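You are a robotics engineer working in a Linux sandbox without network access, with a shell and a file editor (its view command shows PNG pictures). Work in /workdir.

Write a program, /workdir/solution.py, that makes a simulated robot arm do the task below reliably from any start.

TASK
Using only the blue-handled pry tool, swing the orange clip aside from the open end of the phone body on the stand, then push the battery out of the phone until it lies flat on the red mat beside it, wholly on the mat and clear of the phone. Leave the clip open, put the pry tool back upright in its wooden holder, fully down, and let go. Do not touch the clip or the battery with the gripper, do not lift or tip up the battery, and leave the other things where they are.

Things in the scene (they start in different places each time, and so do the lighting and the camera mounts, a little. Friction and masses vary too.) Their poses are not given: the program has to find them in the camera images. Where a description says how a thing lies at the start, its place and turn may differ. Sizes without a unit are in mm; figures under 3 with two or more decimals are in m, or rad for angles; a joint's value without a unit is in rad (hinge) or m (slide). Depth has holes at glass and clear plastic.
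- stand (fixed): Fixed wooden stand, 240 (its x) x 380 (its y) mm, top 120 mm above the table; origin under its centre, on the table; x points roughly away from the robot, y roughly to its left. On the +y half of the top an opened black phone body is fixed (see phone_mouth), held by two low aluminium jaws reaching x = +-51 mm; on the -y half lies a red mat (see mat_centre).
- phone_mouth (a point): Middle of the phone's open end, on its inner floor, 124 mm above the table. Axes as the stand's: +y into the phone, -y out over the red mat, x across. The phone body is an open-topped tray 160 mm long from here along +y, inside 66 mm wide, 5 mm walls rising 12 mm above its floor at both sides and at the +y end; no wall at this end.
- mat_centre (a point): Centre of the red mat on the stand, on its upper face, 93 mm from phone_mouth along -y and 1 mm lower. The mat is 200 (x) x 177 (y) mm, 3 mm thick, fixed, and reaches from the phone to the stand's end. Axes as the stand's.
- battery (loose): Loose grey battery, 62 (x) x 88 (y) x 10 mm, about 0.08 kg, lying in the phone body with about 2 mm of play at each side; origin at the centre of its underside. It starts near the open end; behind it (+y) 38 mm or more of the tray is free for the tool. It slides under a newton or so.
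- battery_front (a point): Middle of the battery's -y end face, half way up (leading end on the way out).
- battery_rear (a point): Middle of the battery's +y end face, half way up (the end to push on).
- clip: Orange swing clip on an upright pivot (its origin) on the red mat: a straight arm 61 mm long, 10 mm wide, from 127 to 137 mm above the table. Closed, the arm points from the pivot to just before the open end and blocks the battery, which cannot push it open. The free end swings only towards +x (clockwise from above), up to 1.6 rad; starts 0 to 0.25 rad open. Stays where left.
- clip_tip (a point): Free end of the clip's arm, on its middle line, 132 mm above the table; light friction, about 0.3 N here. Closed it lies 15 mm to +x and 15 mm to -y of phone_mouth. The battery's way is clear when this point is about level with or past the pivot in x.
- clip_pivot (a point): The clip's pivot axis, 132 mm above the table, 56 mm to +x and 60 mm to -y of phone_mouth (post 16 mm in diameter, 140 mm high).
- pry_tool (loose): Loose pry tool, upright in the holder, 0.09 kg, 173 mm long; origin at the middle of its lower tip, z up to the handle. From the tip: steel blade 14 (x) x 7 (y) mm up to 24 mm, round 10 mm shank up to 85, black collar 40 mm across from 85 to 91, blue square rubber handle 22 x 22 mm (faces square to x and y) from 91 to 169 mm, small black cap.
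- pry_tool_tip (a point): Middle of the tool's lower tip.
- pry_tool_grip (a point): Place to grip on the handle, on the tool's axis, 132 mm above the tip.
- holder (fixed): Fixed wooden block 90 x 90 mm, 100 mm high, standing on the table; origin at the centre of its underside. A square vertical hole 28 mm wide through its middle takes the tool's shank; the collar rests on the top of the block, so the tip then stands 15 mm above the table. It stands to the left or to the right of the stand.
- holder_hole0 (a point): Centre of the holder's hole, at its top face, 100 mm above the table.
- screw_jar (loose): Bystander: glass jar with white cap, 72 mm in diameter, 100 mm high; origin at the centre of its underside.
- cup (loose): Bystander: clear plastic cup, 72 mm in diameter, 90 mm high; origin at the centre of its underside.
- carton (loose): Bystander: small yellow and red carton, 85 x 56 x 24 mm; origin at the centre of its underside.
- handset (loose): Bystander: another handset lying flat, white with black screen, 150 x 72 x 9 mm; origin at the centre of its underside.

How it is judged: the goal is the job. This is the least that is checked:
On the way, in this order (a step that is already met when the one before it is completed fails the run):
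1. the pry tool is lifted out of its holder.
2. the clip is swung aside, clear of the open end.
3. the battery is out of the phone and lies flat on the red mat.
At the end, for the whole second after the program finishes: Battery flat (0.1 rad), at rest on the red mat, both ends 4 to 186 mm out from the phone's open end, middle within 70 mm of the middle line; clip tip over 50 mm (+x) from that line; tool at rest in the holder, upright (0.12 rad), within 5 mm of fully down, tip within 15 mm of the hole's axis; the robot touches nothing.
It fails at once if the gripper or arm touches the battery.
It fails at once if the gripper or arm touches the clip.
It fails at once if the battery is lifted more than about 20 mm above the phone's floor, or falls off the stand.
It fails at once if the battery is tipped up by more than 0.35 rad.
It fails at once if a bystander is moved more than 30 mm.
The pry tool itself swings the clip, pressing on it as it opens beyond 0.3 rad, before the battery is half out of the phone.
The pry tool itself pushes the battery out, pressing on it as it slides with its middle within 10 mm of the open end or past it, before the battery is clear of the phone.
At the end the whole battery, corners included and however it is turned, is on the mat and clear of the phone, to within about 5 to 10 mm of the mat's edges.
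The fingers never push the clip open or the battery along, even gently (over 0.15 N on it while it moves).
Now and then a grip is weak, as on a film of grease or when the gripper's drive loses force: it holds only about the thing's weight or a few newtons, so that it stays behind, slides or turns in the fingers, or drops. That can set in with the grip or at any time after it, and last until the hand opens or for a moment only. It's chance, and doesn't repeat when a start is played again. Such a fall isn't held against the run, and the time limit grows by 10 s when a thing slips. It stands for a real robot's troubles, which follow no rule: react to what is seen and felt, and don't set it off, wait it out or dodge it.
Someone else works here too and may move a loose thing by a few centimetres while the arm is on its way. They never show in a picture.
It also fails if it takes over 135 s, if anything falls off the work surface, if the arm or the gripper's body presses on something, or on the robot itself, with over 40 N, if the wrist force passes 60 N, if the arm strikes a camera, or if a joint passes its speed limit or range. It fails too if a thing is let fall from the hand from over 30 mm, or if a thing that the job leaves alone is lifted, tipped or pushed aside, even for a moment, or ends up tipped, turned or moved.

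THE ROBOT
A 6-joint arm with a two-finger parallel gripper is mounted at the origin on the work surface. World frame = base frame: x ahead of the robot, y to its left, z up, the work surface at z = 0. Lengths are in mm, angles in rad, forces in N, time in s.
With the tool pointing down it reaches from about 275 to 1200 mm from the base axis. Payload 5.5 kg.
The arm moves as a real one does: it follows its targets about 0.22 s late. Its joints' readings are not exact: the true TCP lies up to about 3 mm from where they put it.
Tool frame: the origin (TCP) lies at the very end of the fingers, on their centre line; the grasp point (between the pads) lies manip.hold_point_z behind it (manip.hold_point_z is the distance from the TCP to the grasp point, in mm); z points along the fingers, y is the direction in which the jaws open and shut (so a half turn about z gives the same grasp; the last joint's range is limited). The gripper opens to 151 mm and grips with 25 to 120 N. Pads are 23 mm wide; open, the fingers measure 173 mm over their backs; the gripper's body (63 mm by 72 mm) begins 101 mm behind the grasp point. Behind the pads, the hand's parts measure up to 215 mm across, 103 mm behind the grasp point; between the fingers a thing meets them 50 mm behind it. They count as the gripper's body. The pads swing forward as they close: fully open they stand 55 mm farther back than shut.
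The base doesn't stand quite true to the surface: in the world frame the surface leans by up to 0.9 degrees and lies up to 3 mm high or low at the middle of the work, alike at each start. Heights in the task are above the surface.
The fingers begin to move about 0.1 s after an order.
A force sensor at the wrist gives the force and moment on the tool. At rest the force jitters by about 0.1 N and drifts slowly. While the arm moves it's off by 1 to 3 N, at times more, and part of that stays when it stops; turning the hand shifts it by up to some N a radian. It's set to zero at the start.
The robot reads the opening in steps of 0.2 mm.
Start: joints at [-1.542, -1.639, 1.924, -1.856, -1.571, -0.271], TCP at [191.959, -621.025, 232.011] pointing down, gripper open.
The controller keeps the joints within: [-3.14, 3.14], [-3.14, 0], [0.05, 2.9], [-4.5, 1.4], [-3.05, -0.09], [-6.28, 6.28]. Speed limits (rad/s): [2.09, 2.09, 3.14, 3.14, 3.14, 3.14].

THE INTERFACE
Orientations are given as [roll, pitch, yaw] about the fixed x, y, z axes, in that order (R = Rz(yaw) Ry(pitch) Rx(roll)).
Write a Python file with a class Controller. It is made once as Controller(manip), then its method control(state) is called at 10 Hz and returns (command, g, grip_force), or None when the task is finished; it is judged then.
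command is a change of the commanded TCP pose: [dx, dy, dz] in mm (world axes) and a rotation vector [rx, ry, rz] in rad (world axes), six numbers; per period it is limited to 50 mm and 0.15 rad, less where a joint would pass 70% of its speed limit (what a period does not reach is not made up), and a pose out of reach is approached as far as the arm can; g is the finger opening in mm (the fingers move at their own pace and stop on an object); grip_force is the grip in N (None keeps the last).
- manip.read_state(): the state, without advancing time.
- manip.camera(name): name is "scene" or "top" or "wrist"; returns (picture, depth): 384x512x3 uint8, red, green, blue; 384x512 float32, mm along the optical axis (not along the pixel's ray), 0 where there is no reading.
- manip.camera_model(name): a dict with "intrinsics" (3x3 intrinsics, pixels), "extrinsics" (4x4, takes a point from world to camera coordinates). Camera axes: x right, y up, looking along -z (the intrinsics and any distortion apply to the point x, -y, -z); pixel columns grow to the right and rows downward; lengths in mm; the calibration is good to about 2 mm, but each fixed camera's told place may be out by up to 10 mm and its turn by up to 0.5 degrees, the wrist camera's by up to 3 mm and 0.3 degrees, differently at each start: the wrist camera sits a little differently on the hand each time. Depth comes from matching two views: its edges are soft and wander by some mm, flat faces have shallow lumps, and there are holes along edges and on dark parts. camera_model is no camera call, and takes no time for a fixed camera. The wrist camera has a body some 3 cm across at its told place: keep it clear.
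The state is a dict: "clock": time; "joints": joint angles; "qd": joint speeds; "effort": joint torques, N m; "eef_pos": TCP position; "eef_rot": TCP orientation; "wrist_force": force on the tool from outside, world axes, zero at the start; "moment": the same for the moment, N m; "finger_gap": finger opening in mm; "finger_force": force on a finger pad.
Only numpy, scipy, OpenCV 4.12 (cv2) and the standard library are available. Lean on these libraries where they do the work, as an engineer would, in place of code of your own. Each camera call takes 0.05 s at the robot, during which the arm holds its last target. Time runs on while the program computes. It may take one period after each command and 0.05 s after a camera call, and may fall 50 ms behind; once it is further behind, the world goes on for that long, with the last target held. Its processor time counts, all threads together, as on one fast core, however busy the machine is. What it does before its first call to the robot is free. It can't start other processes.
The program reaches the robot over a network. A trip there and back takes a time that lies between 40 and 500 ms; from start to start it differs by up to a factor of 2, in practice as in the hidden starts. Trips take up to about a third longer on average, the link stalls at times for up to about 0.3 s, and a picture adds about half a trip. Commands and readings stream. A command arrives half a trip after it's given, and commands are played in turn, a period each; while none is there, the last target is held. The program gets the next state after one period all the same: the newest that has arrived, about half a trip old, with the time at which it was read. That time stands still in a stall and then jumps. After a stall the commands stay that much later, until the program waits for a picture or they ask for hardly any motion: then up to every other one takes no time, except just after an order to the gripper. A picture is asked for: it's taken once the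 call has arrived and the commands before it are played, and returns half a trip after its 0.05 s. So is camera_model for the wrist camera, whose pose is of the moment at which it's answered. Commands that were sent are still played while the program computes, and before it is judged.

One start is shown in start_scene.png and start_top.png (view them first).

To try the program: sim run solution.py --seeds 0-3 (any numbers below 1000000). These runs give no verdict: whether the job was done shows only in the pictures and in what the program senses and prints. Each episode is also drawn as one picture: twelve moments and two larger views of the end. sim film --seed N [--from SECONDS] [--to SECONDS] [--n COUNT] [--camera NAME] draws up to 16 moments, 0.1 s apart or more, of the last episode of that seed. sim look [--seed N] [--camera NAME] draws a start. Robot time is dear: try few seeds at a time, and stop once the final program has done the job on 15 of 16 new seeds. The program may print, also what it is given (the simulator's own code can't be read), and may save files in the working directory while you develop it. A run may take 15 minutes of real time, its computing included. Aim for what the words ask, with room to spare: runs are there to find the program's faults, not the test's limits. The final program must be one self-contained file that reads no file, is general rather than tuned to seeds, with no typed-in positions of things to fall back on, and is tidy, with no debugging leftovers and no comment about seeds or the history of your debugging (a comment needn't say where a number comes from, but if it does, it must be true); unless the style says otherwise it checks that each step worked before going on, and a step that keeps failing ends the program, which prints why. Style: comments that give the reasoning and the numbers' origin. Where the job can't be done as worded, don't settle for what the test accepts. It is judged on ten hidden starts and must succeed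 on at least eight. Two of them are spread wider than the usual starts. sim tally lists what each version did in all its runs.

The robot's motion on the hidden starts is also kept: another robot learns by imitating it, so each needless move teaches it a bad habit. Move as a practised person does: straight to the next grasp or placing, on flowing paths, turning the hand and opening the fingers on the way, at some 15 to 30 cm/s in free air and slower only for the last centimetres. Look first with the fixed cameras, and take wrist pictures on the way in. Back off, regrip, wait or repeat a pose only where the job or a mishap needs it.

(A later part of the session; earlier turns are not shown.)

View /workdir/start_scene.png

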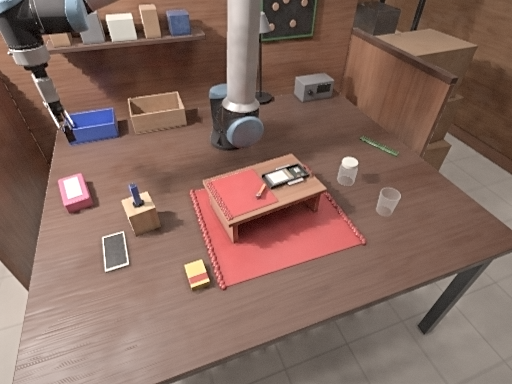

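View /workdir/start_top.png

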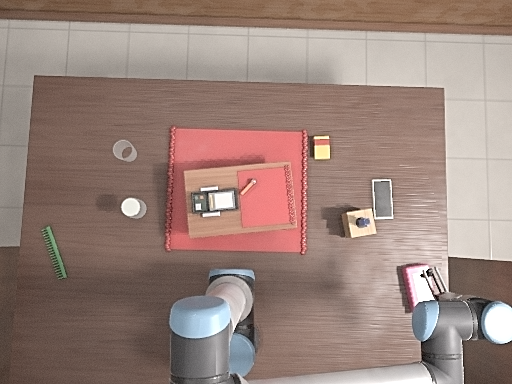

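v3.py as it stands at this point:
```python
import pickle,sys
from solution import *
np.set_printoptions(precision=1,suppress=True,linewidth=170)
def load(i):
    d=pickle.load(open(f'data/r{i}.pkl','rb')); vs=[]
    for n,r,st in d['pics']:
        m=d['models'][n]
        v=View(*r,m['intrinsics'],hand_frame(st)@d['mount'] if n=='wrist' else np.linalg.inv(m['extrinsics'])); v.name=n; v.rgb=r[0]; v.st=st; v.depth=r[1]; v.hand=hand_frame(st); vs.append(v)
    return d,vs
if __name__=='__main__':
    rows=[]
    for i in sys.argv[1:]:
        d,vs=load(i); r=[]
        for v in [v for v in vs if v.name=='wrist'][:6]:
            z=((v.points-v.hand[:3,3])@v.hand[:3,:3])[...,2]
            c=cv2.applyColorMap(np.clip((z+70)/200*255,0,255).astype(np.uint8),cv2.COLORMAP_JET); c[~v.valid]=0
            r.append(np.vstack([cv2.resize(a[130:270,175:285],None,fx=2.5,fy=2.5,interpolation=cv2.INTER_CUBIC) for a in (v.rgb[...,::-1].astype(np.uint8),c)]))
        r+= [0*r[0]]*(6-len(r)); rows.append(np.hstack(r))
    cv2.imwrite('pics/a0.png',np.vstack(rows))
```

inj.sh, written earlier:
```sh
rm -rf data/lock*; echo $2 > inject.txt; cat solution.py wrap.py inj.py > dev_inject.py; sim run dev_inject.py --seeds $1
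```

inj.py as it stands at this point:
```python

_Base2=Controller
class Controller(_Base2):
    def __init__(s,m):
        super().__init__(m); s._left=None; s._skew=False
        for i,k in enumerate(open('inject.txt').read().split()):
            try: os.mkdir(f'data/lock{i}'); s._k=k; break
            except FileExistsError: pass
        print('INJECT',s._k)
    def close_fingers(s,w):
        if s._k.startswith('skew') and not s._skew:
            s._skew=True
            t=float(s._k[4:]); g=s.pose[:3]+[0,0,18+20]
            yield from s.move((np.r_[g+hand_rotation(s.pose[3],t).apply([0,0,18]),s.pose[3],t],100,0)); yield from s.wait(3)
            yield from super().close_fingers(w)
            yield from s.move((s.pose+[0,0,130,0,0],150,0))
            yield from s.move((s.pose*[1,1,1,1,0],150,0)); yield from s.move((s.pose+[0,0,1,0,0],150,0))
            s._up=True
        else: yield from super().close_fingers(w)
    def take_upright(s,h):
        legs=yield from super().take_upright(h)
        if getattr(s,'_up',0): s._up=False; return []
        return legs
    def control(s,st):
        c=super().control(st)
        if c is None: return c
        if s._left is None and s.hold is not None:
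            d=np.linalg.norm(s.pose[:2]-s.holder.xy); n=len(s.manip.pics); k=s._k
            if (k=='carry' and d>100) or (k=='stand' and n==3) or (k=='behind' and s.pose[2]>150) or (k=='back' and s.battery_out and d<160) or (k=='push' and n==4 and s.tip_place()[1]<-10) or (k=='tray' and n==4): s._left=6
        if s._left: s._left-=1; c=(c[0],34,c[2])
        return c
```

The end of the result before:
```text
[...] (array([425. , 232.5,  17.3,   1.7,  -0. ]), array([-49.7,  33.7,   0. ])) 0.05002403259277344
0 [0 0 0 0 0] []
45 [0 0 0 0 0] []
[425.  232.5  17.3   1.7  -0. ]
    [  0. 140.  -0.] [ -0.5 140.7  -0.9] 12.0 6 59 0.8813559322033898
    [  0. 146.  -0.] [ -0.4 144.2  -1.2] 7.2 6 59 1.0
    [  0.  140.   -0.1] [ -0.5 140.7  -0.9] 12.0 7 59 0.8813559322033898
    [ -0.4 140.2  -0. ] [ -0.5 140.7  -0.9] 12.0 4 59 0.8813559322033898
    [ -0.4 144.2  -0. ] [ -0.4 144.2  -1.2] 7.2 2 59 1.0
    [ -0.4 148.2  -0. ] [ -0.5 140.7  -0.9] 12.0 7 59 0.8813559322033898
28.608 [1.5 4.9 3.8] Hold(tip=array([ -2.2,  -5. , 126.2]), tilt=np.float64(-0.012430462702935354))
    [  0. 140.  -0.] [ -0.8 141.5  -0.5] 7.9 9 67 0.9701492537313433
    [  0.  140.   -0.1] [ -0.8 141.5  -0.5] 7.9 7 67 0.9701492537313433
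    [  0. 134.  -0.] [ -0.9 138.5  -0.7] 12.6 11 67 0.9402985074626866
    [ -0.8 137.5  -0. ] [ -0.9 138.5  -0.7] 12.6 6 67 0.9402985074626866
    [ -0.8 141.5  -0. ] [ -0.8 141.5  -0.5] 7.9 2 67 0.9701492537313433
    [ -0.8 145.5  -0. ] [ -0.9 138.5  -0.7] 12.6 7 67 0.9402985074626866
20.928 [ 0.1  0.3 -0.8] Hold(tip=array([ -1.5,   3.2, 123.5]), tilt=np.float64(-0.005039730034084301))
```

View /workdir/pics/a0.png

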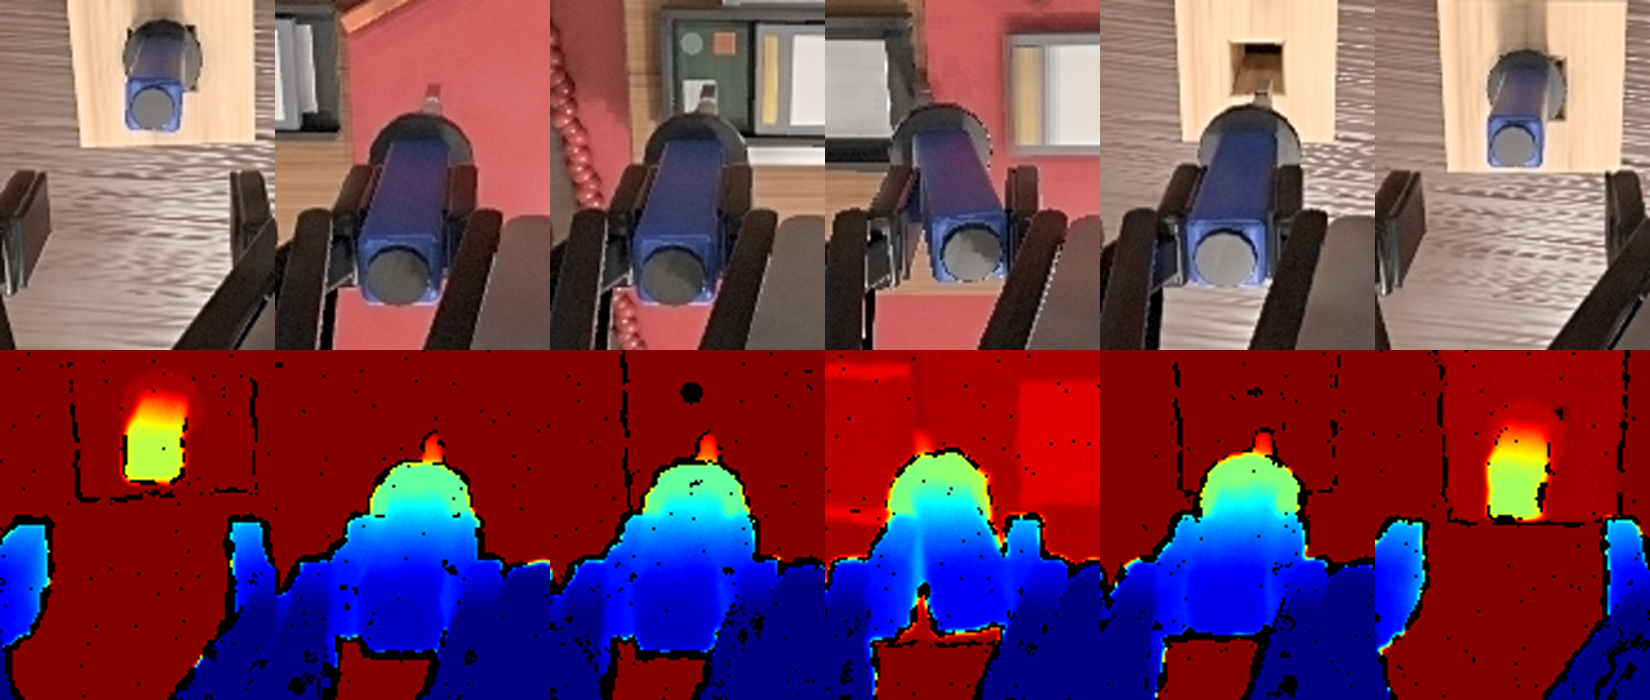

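```bash
cd /workdir; sed -i "s/if (k=='carry' and d>100)/if (k=='carry' and d>100) or (k=='mat' and d>230)/; s/c=(c\[0\],34,c\[2\])/c=(c[0],44,c[2])/" inj.py; bash inj.sh 6 carry; bash inj.sh 13-15 "carry mat mat"
```

```text
seed 6: ran (67.15 s, 0.7 s of it while the program computed)
  peaks (forces smoothed over 0.04 s; joint_speed as a share of its limit): {'wrist_N': 11.68, 'joint_speed': 0.66}
  printed:
    INJECT carry
    At 11.1 s: the tool has left the fingers
    Done: clip open, battery on the mat, tool in its holder.
    saved r39365 clip 1.16 bat [[32.0, -37.0], [31.0, -125.0], [-31.0, -124.0], [-30.0, -36.0]]
    [0.71, 0.34, 0.72, 0.69, 0.34, 0.87, 0.97, 0.69, 0.96, 0.84, 0.88, 0.63, 0.36]
    [([95.6, 2.3, 71.6], 0.882), ([-2.6, 2.0, 115.7], -0.013), ([-2.1, 2.2, 115.7], -0.008), ([-2.5, 2.0, 115.7], -0.011), ([-3.0, 2.2, 115.7], -0.013)]
seed 6 drawn, picture: /workdir/pics/film_20_6.png
1 run
seed 13: ran (58.2 s, 0.59 s of it while the program computed)
  peaks (forces smoothed over 0.04 s; joint_speed as a share of its limit): {'wrist_N': 10.32, 'joint_speed': 0.53}
  printed:
    INJECT mat
    At 10.2 s: the tool has slipped (tip 17 mm off, tilt -0.02)
    At 10.2 s: the tool has left the fingers
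    At 33.3 s: the tool has left the fingers
    Done: clip open, battery on the mat, tool in its holder.
    saved r88461 clip 1.14 bat [[29.0, -36.0], [29.0, -124.0], [-33.0, -124.0], [-33.0, -36.0]]
    [0.64, 0.35, 0.84, 0.71, 0.36, 0.68, 0.39, 0.85, 0.95, 0.73, 0.93, 0.86, 0.88, 0.61, 0.37]
    [([-2.9, 0.0, 130.8], -0.024), ([76.6, 2.5, 92.9], 0.707), ([-0.5, 1.9, 122.3], 0.007), ([-0.2, 2.3, 122.3], 0.01), ([-1.4, 1.3, 122.2], -0.0), ([-0.4, 1.3, 122.3], 0.008)]
seed 14: ran (28.56 s, 0.17 s of it while the program computed)
  peaks (forces smoothed over 0.04 s; joint_speed as a share of its limit): {'wrist_N': 9.44, 'joint_speed': 0.44}
  printed:
    INJECT carry
    At 9.1 s: the tool has left the fingers
    At 25.0 s: 29 N at the wrist
    Stopped: no room at the holder for the leaning hand
    saved r92129 clip 0.00 bat None
    [0.67, 0.4, 0.01]
    [([122.0, 0.2, 2.4], 1.515)]
seed 15: ran (50.93 s, 0.57 s of it while the program computed)
  peaks (forces smoothed over 0.04 s; joint_speed as a share of its limit): {'wrist_N': 10.23, 'joint_speed': 0.55}
  printed:
    INJECT mat
    At 10.0 s: the tool has slipped (tip 17 mm off, tilt -0.04)
    At 10.0 s: the tool has left the fingers
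    Done: clip open, battery on the mat, tool in its holder.
    saved r49472 clip 1.08 bat [[31.0, -37.0], [32.0, -125.0], [-30.0, -125.0], [-31.0, -37.0]]
    [0.64, 0.41, 0.79, 0.68, 0.39, 0.84, 0.95, 0.67, 0.95, 0.82, 0.9, 0.61, 0.38]
    [([-5.3, 0.0, 130.1], -0.043), ([89.9, -1.7, 72.9], 0.865), ([-1.1, -3.0, 116.4], -0.005), ([-1.5, -2.6, 116.2], -0.01), ([-2.2, -2.4, 116.3], -0.014), ([-1.4, -3.3, 116.5], -0.008)]
seed 13 drawn, picture: /workdir/pics/film_23_13.png
seed 14 drawn, picture: /workdir/pics/film_23_14.png
seed 15 drawn, picture: /workdir/pics/film_23_15.png
3 run
```

View /workdir/pics/film_23_14.png

View /workdir/pics/film_23_13.png

```bash
cd /workdir; python3 - <<'E'
from v3 import *
d,vs=load(92129)
for st,p,g,n in d['log']:
    if st['clock']>20: print(round(st['clock'],2),st['eef_pos'],p*[1,1,1,10,10],st['wrist_force'],round(st['finger_gap'],1),st['joints'],n)
d,vs=load(88461)
for st,p,g,n in d['log']:
    if 28<st['clock']<35: print(round(st['clock'],2),st['eef_pos'],p*[1,1,1,10,10],st['wrist_force'],round(st['finger_gap'],1),round(st['finger_force'],1),g,n)
E
```

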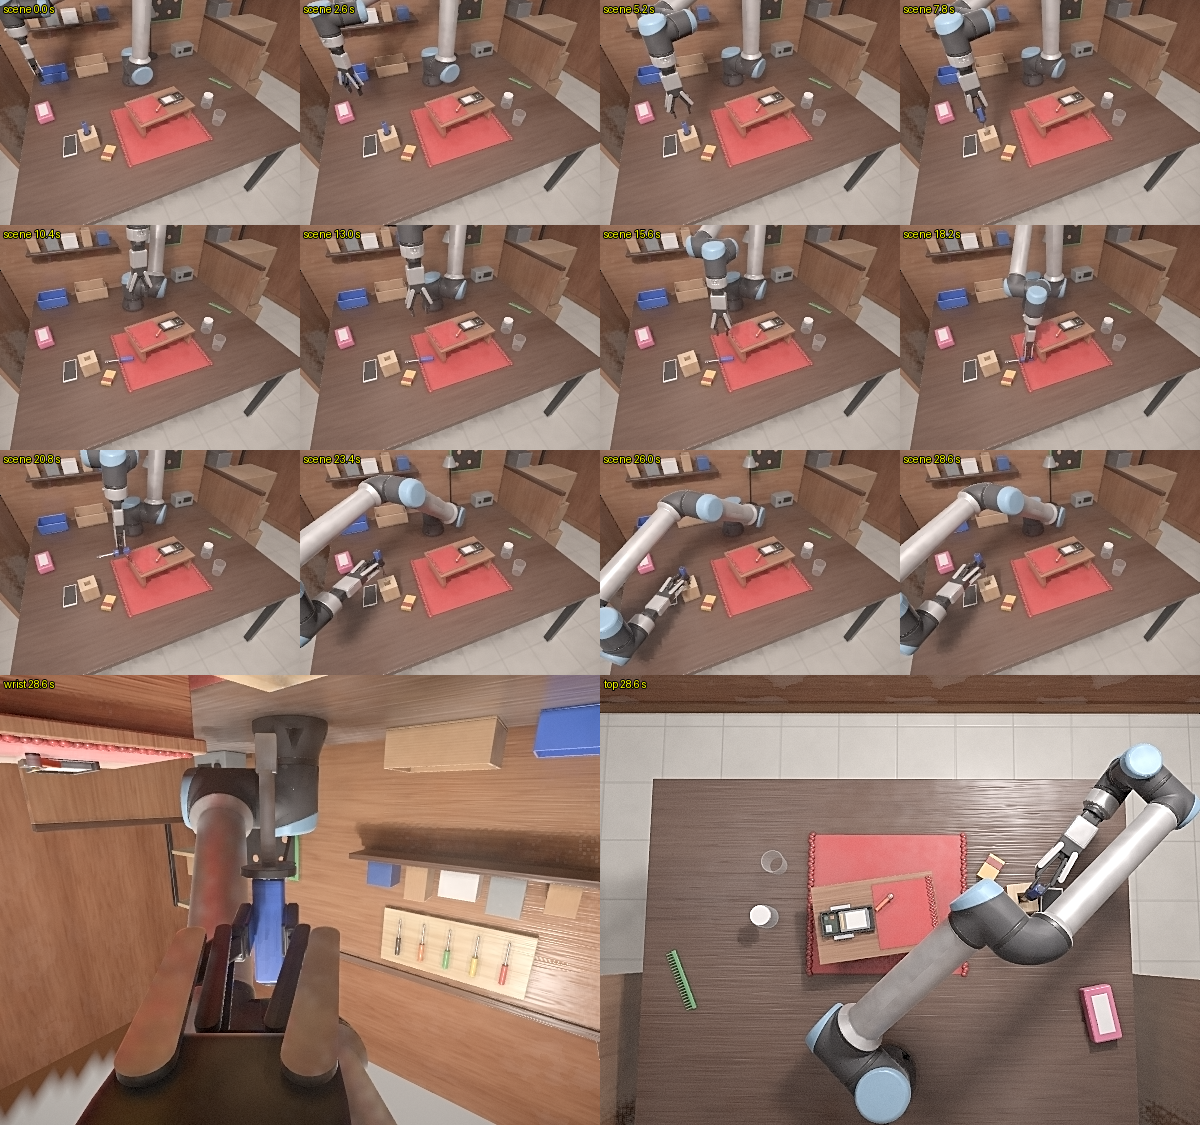

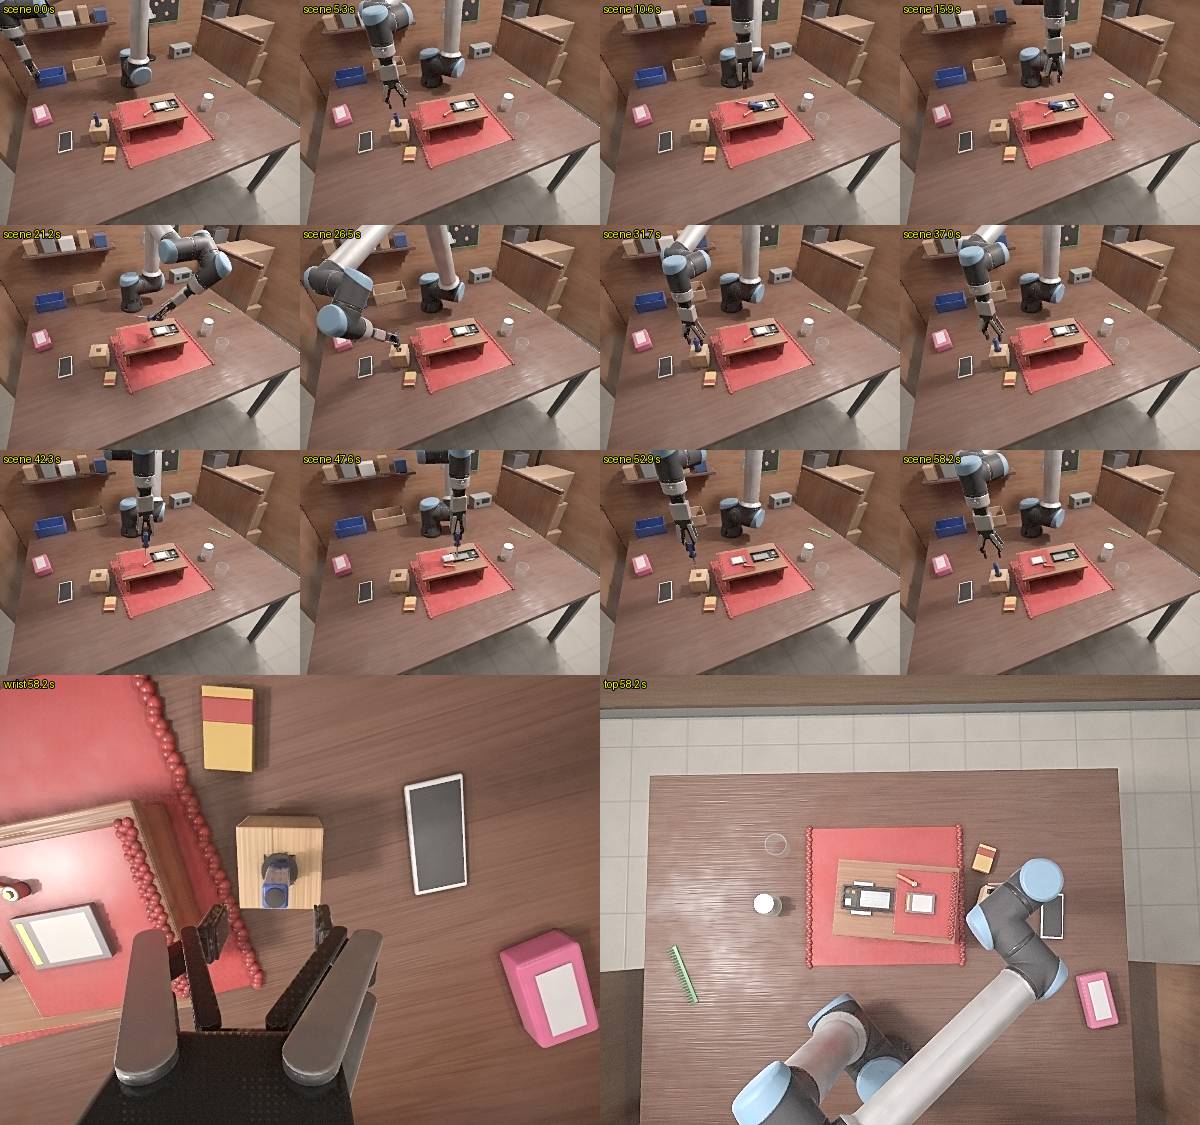

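```text
20.12 [ 573.6 -219.2   94. ] [ 573.  -222.5  284.1  -16.9   -0.2] [-0.1  0.6 -1.3] 20.4 [-0.5 -1.6  2.2 -2.2 -1.7  1.2] 4
20.21 [ 573.8 -219.3  114.1] [ 572.5 -230.   295.   -16.5   -0.1] [ 0.7  0.1 -1.5] 20.4 [-0.5 -1.6  2.2 -2.2 -1.7  1.2] 4
20.32 [ 574.1 -219.5  140.8] [ 571.6 -242.3  299.9  -15.8   -0. ] [ 0.8  0.4 -1.8] 20.4 [-0.6 -1.6  2.1 -2.1 -1.7  1.1] 4
20.42 [ 574.3 -219.7  166.8] [ 570.3 -259.   300.   -15.     0. ] [-0.1  0.4 -1.3] 20.4 [-0.6 -1.7  2.1 -2.  -1.7  1.1] 4
20.5 [ 574.4 -219.8  189.1] [ 569.  -277.3  300.   -14.     0. ] [ 0.2  0.7 -1.5] 20.4 [-0.6 -1.7  2.1 -2.  -1.7  1.1] 4
20.62 [ 574.4 -219.9  220.3] [ 567.6 -295.7  300.   -13.1    0. ] [ 0.9 -0.9  0.1] 20.4 [-0.6 -1.7  2.  -1.9 -1.6  1.1] 4
20.72 [ 574.3 -220.4  245.4] [ 566.3 -314.   300.   -12.1    0. ] [ 0.5 -0.4 -0. ] 20.4 [-0.6 -1.7  2.  -1.9 -1.6  1.1] 4
20.82 [ 574.  -222.6  266.5] [ 564.9 -332.3  300.   -11.2    0. ] [-0.5  0.8  0. ] 20.4 [-0.6 -1.7  1.9 -1.8 -1.6  1.1] 4
20.91 [ 573.4 -227.3  280.9] [ 563.6 -350.6  300.   -10.2    0. ] [ 0.6  0.4 -0.9] 20.4 [-0.7 -1.7  1.9 -1.8 -1.6  1. ] 4
21.02 [ 572.5 -237.   291.6] [ 562.3 -369.   300.    -9.3    0. ] [-0.1  1.2 -0.8] 20.4 [-0.7 -1.7  1.9 -1.7 -1.6  0.9] 4
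21.11 [ 571.5 -248.8  296.1] [ 560.9 -387.2  299.8   -8.3    0.1] [ 0.6  1.4 -1.2] 20.4 [-0.7 -1.7  1.9 -1.7 -1.6  0.9] 4
21.21 [ 570.4 -264.4  298.4] [ 559.8 -402.8  299.    -7.5    0.5] [-0.5  1.3 -1.1] 20.4 [-0.7 -1.7  1.9 -1.7 -1.6  0.8] 4
21.31 [ 569.1 -281.4  299.2] [ 559.  -413.6  297.6   -7.     1.2] [ 0.2  0.6 -0.7] 20.4 [-0.7 -1.7  1.8 -1.7 -1.6  0.6] 4
21.4 [ 567.9 -297.7  299.7] [ 558.5 -420.4  295.6   -6.6    2.3] [-0.6 -0.1 -1.8] 20.4 [-0.8 -1.7  1.8 -1.7 -1.6  0.5] 4
21.52 [ 566.4 -318.8  299.9] [ 558.3 -422.7  293.2   -6.5    3.5] [ 0.1 -0.7 -1.6] 20.4 [-0.8 -1.7  1.8 -1.7 -1.6  0.4] 4
21.61 [ 565.1 -335.5  299.9] [ 558.3 -422.7  290.7   -6.5    4.8] [ 0.7  1.  -1.8] 20.4 [-0.8 -1.7  1.8 -1.7 -1.6  0.3] 4
21.72 [ 563.6 -355.3  300. ] [ 558.3 -422.7  288.2   -6.5    6. ] [ 0.8  1.1 -1. ] 20.4 [-0.8 -1.6  1.8 -1.7 -1.6  0.2] 4
21.81 [ 562.4 -371.7  299.9] [ 558.3 -422.7  285.8   -6.5    7.3] [ 0.9  1.7 -1.3] 20.4 [-0.8 -1.6  1.8 -1.7 -1.6  0.1] 4
21.91 [ 561.1 -388.1  299.5] [ 558.3 -422.7  283.3   -6.5    8.5] [ 0.2  0.1 -1. ] 20.4 [-0.9 -1.6  1.7 -1.7 -1.6 -0. ] 4
22.02 [ 559.9 -402.7  298.5] [ 558.3 -422.7  280.9   -6.5    9.8] [-0.9  0.2 -0.7] 20.4 [-0.9 -1.5  1.7 -1.6 -1.6 -0.1] 4
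22.11 [ 559.4 -411.7  296.9] [ 558.3 -422.7  278.4   -6.5   11.1] [-0.2 -0.5 -0.6] 20.4 [-0.9 -1.5  1.6 -1.5 -1.6 -0.2] 4
22.2 [ 559.  -417.4  294.8] [ 558.3 -422.7  276.1   -6.5   12.3] [-0.5  0.6 -0. ] 20.4 [-0.9 -1.4  1.5 -1.4 -1.6 -0.2] 4
22.32 [ 558.7 -421.   291.6] [ 558.3 -422.7  274.2   -6.5   13.2] [ 0.3 -0.3 -0.2] 20.4 [-0.9 -1.3  1.4 -1.3 -1.6 -0.2] 4
22.41 [ 558.6 -422.   289.2] [ 558.3 -422.7  272.9   -6.5   13.9] [-0.1  0.3  0.3] 20.4 [-0.8 -1.2  1.3 -1.2 -1.7 -0.2] 4
22.52 [ 558.4 -422.4  286.3] [ 558.3 -422.7  272.1   -6.5   14.3] [ 0.9 -0.6 -0.3] 20.4 [-0.8 -1.1  1.2 -1.  -1.7 -0.1] 4
22.61 [ 558.1 -422.4  284. ] [ 558.3 -422.7  271.9   -6.5   14.4] [ 0.4 -0.8 -0.5] 20.4 [-0.8 -1.1  1.2 -0.9 -1.7 -0.1] 4
22.69 [ 557.9 -422.3  281.9] [ 558.3 -422.7  271.9   -6.5   14.4] [ 1.  -0.6  0.1] 20.4 [-0.8 -1.   1.1 -0.8 -1.7 -0.1] 4
22.82 [ 557.6 -421.9  278.8] [ 558.3 -422.7  271.9   -6.5   14.4] [ 0.3 -0.6 -0.8] 20.4 [-0.8 -0.9  1.  -0.7 -1.7 -0.1] 4
22.92 [ 557.4 -421.8  276.4] [ 558.3 -422.7  271.9   -6.5   14.4] [ 0.7 -0.4 -1.6] 20.4 [-0.8 -0.8  0.9 -0.6 -1.7 -0.1] 4
23.01 [ 557.4 -421.7  274.4] [ 558.3 -422.7  269.4   -6.5   14.4] [ 0.8  0.3 -1.4] 20.4 [-0.8 -0.7  0.9 -0.5 -1.7 -0.1] 5
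23.9 [ 558.3 -422.7  271.8] [ 558.2 -422.6  262.1   -6.5   14.6] [-0.   0.1 -0.8] 20.4 [-0.8 -0.6  0.8 -0.3 -1.7 -0. ] 5
24.02 [ 558.3 -422.7  271.8] [ 558.2 -422.4  250.1   -6.5   14.8] [-0.2  0.2 -0.8] 20.4 [-0.8 -0.6  0.8 -0.3 -1.7 -0. ] 5
24.09 [ 558.3 -422.7  271.8] [ 558.1 -422.3  236.    -6.5   15.1] [-0.1  0.2 -1. ] 20.4 [-0.8 -0.6  0.8 -0.3 -1.7 -0. ] 5
24.22 [ 558.3 -422.7  271.8] [ 558.  -422.2  221.1   -6.5   15.2] [-0.2  0.1 -0.9] 20.4 [-0.8 -0.6  0.8 -0.3 -1.7 -0. ] 5
24.3 [ 558.3 -422.7  271.8] [ 558.  -422.2  206.1   -6.5   15.2] [-0.1  0.  -0.8] 20.4 [-0.8 -0.6  0.8 -0.3 -1.7 -0. ] 5
24.39 [ 558.3 -422.7  271.4] [ 558.  -422.2  191.    -6.5   15.2] [-0.2  0.2 -0.4] 20.4 [-0.8 -0.6  0.8 -0.3 -1.7 -0. ] 5
24.5 [ 558.3 -422.7  269.1] [ 558.  -422.2  176.    -6.5   15.2] [-0.1  0.6  0. ] 20.4 [-0.8 -0.6  0.8 -0.3 -1.7 -0. ] 5
24.62 [ 558.3 -422.7  262.2] [ 558.  -422.2  161.1   -6.5   15.2] [-0.5  0.1  0.4] 20.4 [-0.8 -0.6  0.8 -0.3 -1.7 -0. ] 5
24.7 [ 558.3 -422.6  254.2] [ 558.  -422.2  149.7   -6.5   15.2] [-0.3 -0.7 -0.4] 20.4 [-0.8 -0.6  0.8 -0.3 -1.7 -0. ] 5
24.81 [ 558.3 -422.5  240.9] [ 558.  -422.2  142.7   -6.5   15.2] [-0.5 -0.4 -0.5] 20.4 [-0.8 -0.6  0.8 -0.3 -1.7 -0. ] 5
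24.9 [ 558.2 -422.5  228.3] [ 558.  -422.2  136.3   -6.5   15.2] [-0.1  0.  -0.8] 20.4 [-0.8 -0.6  0.8 -0.3 -1.7 -0. ] 5
25.0 [ 558.2 -422.4  215. ] [ 558.  -422.2  138.8   -6.5   15.2] [ 4.  -3.3 28.2] 20.4 [-0.8 -0.5  0.8 -0.3 -1.7 -0. ] 5
25.1 [ 558.2 -422.5  201. ] [ 558.1 -422.3  146.4   -6.5   15.2] [ 0.7 -1.3 -0.8] 20.4 [-0.8 -0.5  0.8 -0.3 -1.7 -0. ] 5
25.22 [ 558.2 -422.5  184.1] [ 558.1 -422.3  159.    -6.5   15.2] [ 0.2 -1.3 -1. ] 20.4 [-0.8 -0.5  0.8 -0.3 -1.7 -0. ] 5
25.31 [ 558.1 -422.5  171.1] [ 558.1 -422.3  173.6   -6.5   15.2] [ 1.3 -1.2 -0.9] 20.4 [-0.8 -0.5  0.8 -0.4 -1.7 -0. ] 5
25.42 [ 558.1 -422.4  158. ] [ 558.1 -422.3  188.3   -6.5   15.2] [ 0.4 -1.7 -1.7] 20.4 [-0.8 -0.5  0.8 -0.4 -1.7 -0. ] 5
25.51 [ 558.1 -422.4  149.3] [ 558.1 -422.3  203.    -6.5   15.2] [ 0.1 -1.4 -1.6] 20.4 [-0.8 -0.5  0.8 -0.4 -1.7 -0. ] 5
25.61 [ 558.  -422.3  142.9] [ 558.1 -422.4  217.7   -6.5   15.2] [ 0.5 -1.4 -1.7] 20.4 [-0.8 -0.5  0.8 -0.4 -1.7 -0. ] 5
25.71 [ 557.9 -422.3  141.5] [ 558.2 -422.4  232.3   -6.5   15.2] [ 0.3 -1.4 -2.2] 20.4 [-0.8 -0.5  0.8 -0.4 -1.7 -0. ] 5
25.82 [ 558.  -422.3  145.9] [ 558.2 -422.4  244.9   -6.5   15.2] [-0.4 -1.4 -2.3] 20.4 [-0.8 -0.5  0.8 -0.4 -1.7 -0. ] 5
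25.92 [ 558.  -422.4  155. ] [ 558.2 -422.4  252.5   -6.5   15.2] [ 0.5 -0.9 -2.4] 20.4 [-0.8 -0.5  0.8 -0.4 -1.7 -0. ] 5
26.02 [ 558.1 -422.5  167. ] [ 558.2 -422.4  255.    -6.5   15.2] [-0.2 -2.  -1.7] 20.4 [-0.8 -0.5  0.8 -0.4 -1.7 -0. ] 5
26.08 [ 558.1 -422.5  176. ] [ 558.2 -422.4  255.    -6.5   15.2] [-0.4 -1.9 -0.9] 20.4 [-0.8 -0.5  0.8 -0.4 -1.7 -0. ] 5
26.22 [ 558.2 -422.6  194.8] [ 558.2 -422.4  255.    -6.5   15.2] [ 0.8 -1.2 -1.4] 20.4 [-0.8 -0.5  0.8 -0.3 -1.7 -0. ] 5
26.32 [ 558.2 -422.6  209.2] [ 558.2 -422.4  255.    -6.5   15.2] [ 0.9 -1.9 -1.3] 20.4 [-0.8 -0.5  0.8 -0.3 -1.7 -0. ] 5
26.41 [ 558.3 -422.6  222.4] [ 558.2 -422.4  255.    -6.5   15.2] [-0.3  0.6 -0.5] 20.4 [-0.8 -0.5  0.8 -0.3 -1.7 -0. ] 5
26.49 [ 558.3 -422.5  233.1] [ 558.2 -422.4  255.    -6.5   15.2] [-0.1 -0.  -0.5] 20.4 [-0.8 -0.6  0.8 -0.3 -1.7 -0. ] 5
26.62 [ 558.3 -422.5  245.2] [ 558.2 -422.4  255.    -6.5   15.2] [0.4 1.  0. ] 20.4 [-0.8 -0.6  0.8 -0.3 -1.7 -0. ] 5
26.7 [ 558.2 -422.5  249.8] [ 558.2 -422.4  255.    -6.5   15.2] [ 0.1  0.1 -0.6] 20.4 [-0.8 -0.6  0.8 -0.3 -1.7 -0. ] 5
26.82 [ 558.2 -422.4  253. ] [ 558.2 -422.4  255.    -6.5   15.2] [-0.3  0.1 -0.6] 20.4 [-0.8 -0.6  0.8 -0.3 -1.7 -0. ] 5
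28.04 [ 521.9 -356.5  140.6] [ 530.5 -364.1  201.8   -4.4    3.4] [-0.   1.  -1.3] 59.9 0.0 60.0 6
28.13 [ 527.7 -360.6  148.7] [ 526.1 -361.4  206.4   -4.1    2.5] [ 0.2 -0.5 -1.6] 59.9 0.0 60.0 6
28.25 [ 536.1 -366.5  161.1] [ 521.7 -358.7  211.    -3.7    1.7] [ 0.6 -1.3 -0.3] 59.9 0.0 60.0 6
28.35 [ 541.3 -370.3  170.9] [ 517.7 -356.3  215.2   -3.4    1. ] [ 1.4 -1.6 -0.4] 59.9 0.0 60.0 6
28.45 [ 543.2 -371.7  178.6] [ 514.8 -354.6  218.3   -3.1    0.4] [ 1.2 -1.  -0.3] 59.9 0.0 60.0 6
28.54 [ 542.4 -371.4  184.5] [ 513.1 -353.5  220.1   -3.     0.1] [ 1.4 -0.4  0.5] 59.9 0.0 60.0 6
28.64 [ 539.7 -369.8  190.1] [ 512.5 -353.2  220.7   -3.     0. ] [ 0.9 -0.2  0.1] 59.9 0.0 60.0 6
28.74 [ 536.1 -367.5  195.2] [ 512.5 -353.2  220.7   -3.     0. ] [ 0.7 -0.6 -0.9] 59.9 0.0 60.0 6
28.83 [ 532.3 -365.3  199.7] [ 512.5 -353.2  220.7   -3.     0. ] [0.3 0.1 0.1] 59.9 0.0 60.0 6
28.93 [ 528.  -362.7  204.5] [ 512.5 -353.2  220.7   -3.     0. ] [ 1.2 -0.3  0.5] 59.9 0.0 60.0 6
29.04 [ 523.3 -359.9  209.5] [ 512.5 -353.2  220.7   -3.     0. ] [0.  0.4 1.3] 59.9 0.0 60.0 6
29.15 [ 519.1 -357.3  213.8] [ 512.6 -353.2  219.6   -3.1    0. ] [-0.3  0.6  0.5] 59.9 0.0 60.0 7
30.06 [ 512.5 -353.2  220.7] [ 512.9 -353.5  216.2   -3.5    0. ] [ 0.4 -0.2 -0.2] 59.9 0.0 60.0 7
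30.16 [ 512.5 -353.2  220.7] [ 513.4 -353.8  210.8   -4.1    0. ] [ 0.3 -0.2 -0.2] 59.9 0.0 60.0 7
30.26 [ 512.5 -353.2  220.7] [ 513.9 -354.3  204.9   -4.7    0. ] [ 0.4 -0.3 -0.1] 59.9 0.0 60.0 7
30.36 [ 512.5 -353.2  220.7] [ 514.4 -354.7  198.4   -5.4    0. ] [ 0.4 -0.3 -0.1] 59.9 0.0 60.0 7
30.43 [ 512.5 -353.2  220.7] [ 514.7 -354.9  187.3   -5.8    0. ] [ 0.5 -0.2 -0.1] 59.9 0.0 60.0 7
30.57 [ 512.5 -353.2  220.6] [ 514.8 -355.   172.    -6.     0. ] [ 0.5 -0.2  0. ] 59.9 0.0 60.0 7
30.64 [ 512.6 -353.2  220.2] [ 514.8 -355.   156.2   -6.     0. ] [ 0.4 -0.1  0.2] 59.9 0.0 60.0 7
30.76 [ 512.8 -353.4  218.5] [ 514.8 -355.   143.3   -6.     0. ] [ 0.5 -0.7  0.5] 59.9 0.0 60.0 7
30.86 [ 513.  -353.6  215.4] [ 514.8 -355.   135.5   -6.     0. ] [ 0.1 -0.5 -0.2] 59.9 0.0 60.0 7
30.93 [ 513.3 -353.8  212.2] [ 514.8 -355.   128.7   -6.     0. ] [ 0.  -0.4  0.3] 59.9 0.0 60.0 7
31.06 [ 513.9 -354.3  205.5] [ 514.8 -355.   125.8   -6.     0. ] [ 0.2 -0.6  0.6] 59.9 0.0 60.0 7
31.16 [ 514.4 -354.7  197.9] [ 514.8 -355.   125.8   -6.     0. ] [ 0.1 -0.2  1. ] 59.9 0.0 0.0 7
31.26 [ 514.7 -355.   187.1] [ 514.8 -355.   125.8   -6.     0. ] [ 0.2 -0.1  0.4] 59.9 0.0 0.0 7
31.34 [ 514.9 -355.2  176.2] [ 514.8 -355.   125.8   -6.     0. ] [0.2 0.6 0.5] 59.9 0.0 0.0 7
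31.45 [ 515.  -355.2  161.3] [ 514.8 -355.   125.8   -6.     0. ] [ 0.4 -0.3 -0.8] 59.9 0.0 0.0 7
31.56 [ 514.9 -355.2  148.5] [ 514.8 -355.   125.8   -6.     0. ] [ 0.4 -0.2 -0.5] 59.9 0.0 0.0 7
31.62 [ 514.9 -355.1  142. ] [ 514.8 -355.   125.8   -6.     0. ] [ 0.4 -0.5 -0.4] 59.9 0.0 0.0 7
31.76 [ 514.8 -355.   132.5] [ 514.8 -355.   125.8   -6.     0. ] [ 0.4 -0.3 -0.8] 59.9 0.0 0.0 7
31.82 [ 514.8 -355.   129.7] [ 514.8 -355.   125.8   -6.     0. ] [ 0.1 -0.2 -1. ] 52.4 0.0 0.0 7
31.95 [ 514.8 -355.   127.1] [ 514.8 -355.   125.8   -6.     0. ] [ 0.1  0.  -0.4] 32.4 0.0 0.0 7
32.06 [ 515.  -355.2  126.6] [ 514.8 -355.   128.7   -6.     0. ] [-0.9  1.   7.8] 21.3 25.6 0.0 7
32.16 [ 515.2 -355.4  126.6] [ 514.8 -355.   137.4   -6.     0. ] [-0.5  1.   8.6] 21.3 25.6 0.0 7
32.26 [ 515.  -355.3  126.2] [ 514.8 -355.   152.    -6.     0. ] [ 0.4 -0.5  1.2] 21.7 12.4 0.0 7
32.36 [ 514.9 -355.1  125.9] [ 514.8 -355.   172.2   -6.     0. ] [ 0.4 -0.2  0.6] 21.9 6.3 0.0 7
32.46 [ 514.9 -355.1  125.9] [ 514.8 -355.   193.9   -6.     0. ] [ 0.3 -0.3  0.6] 21.9 6.2 0.0 7
32.54 [ 514.9 -355.1  125.9] [ 514.8 -355.   215.6   -6.     0. ] [ 0.2 -0.3  0.8] 21.9 6.2 0.0 7
32.65 [ 514.8 -355.1  125.9] [ 514.8 -354.8  237.3   -6.     0. ] [ 0.4 -0.2 -0.2] 21.9 6.1 0.0 7
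32.73 [ 514.8 -354.9  126.3] [ 515.3 -350.1  258.1   -5.9    0. ] [ 0.1 -0.1 -0.7] 21.9 6.0 0.0 7
32.86 [ 514.7 -354.9  130.7] [ 516.3 -339.6  272.2   -5.7    0. ] [ 0.6 -0.1 -1.4] 21.9 6.0 0.0 7
32.95 [ 514.7 -354.9  138.2] [ 517.8 -322.6  280.3   -5.4    0. ] [-0.1  0.3 -1.1] 21.9 6.1 0.0 7
33.05 [ 514.8 -355.   151.2] [ 520.  -298.9  282.2   -4.9    0. ] [ 0.   0.2 -0.5] 21.9 4.7 0.0 7
33.15 [ 515.  -355.2  168.5] [ 522.4 -273.3  282.9   -4.5    0. ] [ 0.1  0.7 -0.6] 21.7 4.4 0.0 7
33.26 [ 515.2 -355.4  189.9] [ 522.1 -276.   282.9   -4.4    0. ] [-0.5  0.2  0. ] 8.3 0.0 60.0 7
33.36 [ 515.3 -355.4  210.8] [ 521.3 -283.9  282.8   -4.3    0. ] [ 0.7 -1.1 -1. ] 0.0 0.0 60.0 7
33.45 [ 515.5 -354.   230.1] [ 520.  -297.2  282.2   -4.     0. ] [-0.6 -1.2  0.2] 0.0 0.0 60.0 7
33.55 [ 516.  -349.1  249.2] [ 518.3 -315.6  279.7   -3.7    0. ] [ 1.  -1.1  1. ] 0.0 0.0 60.0 7
33.66 [ 517.  -338.2  265. ] [ 516.3 -335.5  272.8   -3.3    0. ] [ 0.8 -1.2  0.2] 0.0 0.0 60.0 7
33.76 [ 518.6 -322.   274.1] [ 515.1 -347.8  261.9   -3.1    0. ] [ 0.4 -1.1  0.6] 0.0 0.0 60.0 7
33.84 [ 520.2 -305.1  278.4] [ 514.7 -352.2  247.7   -3.     0. ] [0.2 0.5 1.5] -0.0 0.0 60.0 7
33.94 [ 521.4 -289.4  281.1] [ 514.7 -352.2  233.3   -3.     0. ] [0.6 1.7 0.5] 10.4 0.0 60.0 7
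34.02 [ 521.7 -284.5  282. ] [ 514.7 -352.2  224.7   -3.     0. ] [0.4 1.1 0.2] 22.3 0.0 60.0 7
34.15 [ 521.2 -287.6  282.5] [ 514.7 -352.2  221.8   -3.     0. ] [1.  1.2 0.8] 43.6 0.0 60.0 7
34.26 [ 520.2 -299.1  281.4] [ 514.7 -352.2  221.8   -3.     0. ] [0.1 0.8 0.7] 59.5 0.0 60.0 7
34.36 [ 518.9 -314.3  278.3] [ 514.7 -352.2  221.8   -3.     0. ] [0.1 0.1 0.6] 59.9 0.0 60.0 7
34.44 [ 517.7 -327.2  273.2] [ 514.7 -352.2  221.8   -3.     0. ] [-0.4 -0.6  1. ] 59.9 0.0 60.0 7
34.53 [ 516.5 -338.6  264.7] [ 514.7 -352.2  221.8   -3.     0. ] [-0.4 -0.5  0.7] 59.9 0.0 60.0 7
34.64 [ 515.6 -346.5  251.8] [ 514.7 -352.2  221.8   -3.     0. ] [ 0.2 -0.8 -0.2] 59.9 0.0 60.0 7
34.76 [ 515.  -350.1  238.1] [ 514.6 -352.4  220.6   -3.2    0. ] [ 0.1 -0.3 -1.2] 59.9 0.0 60.0 8
```

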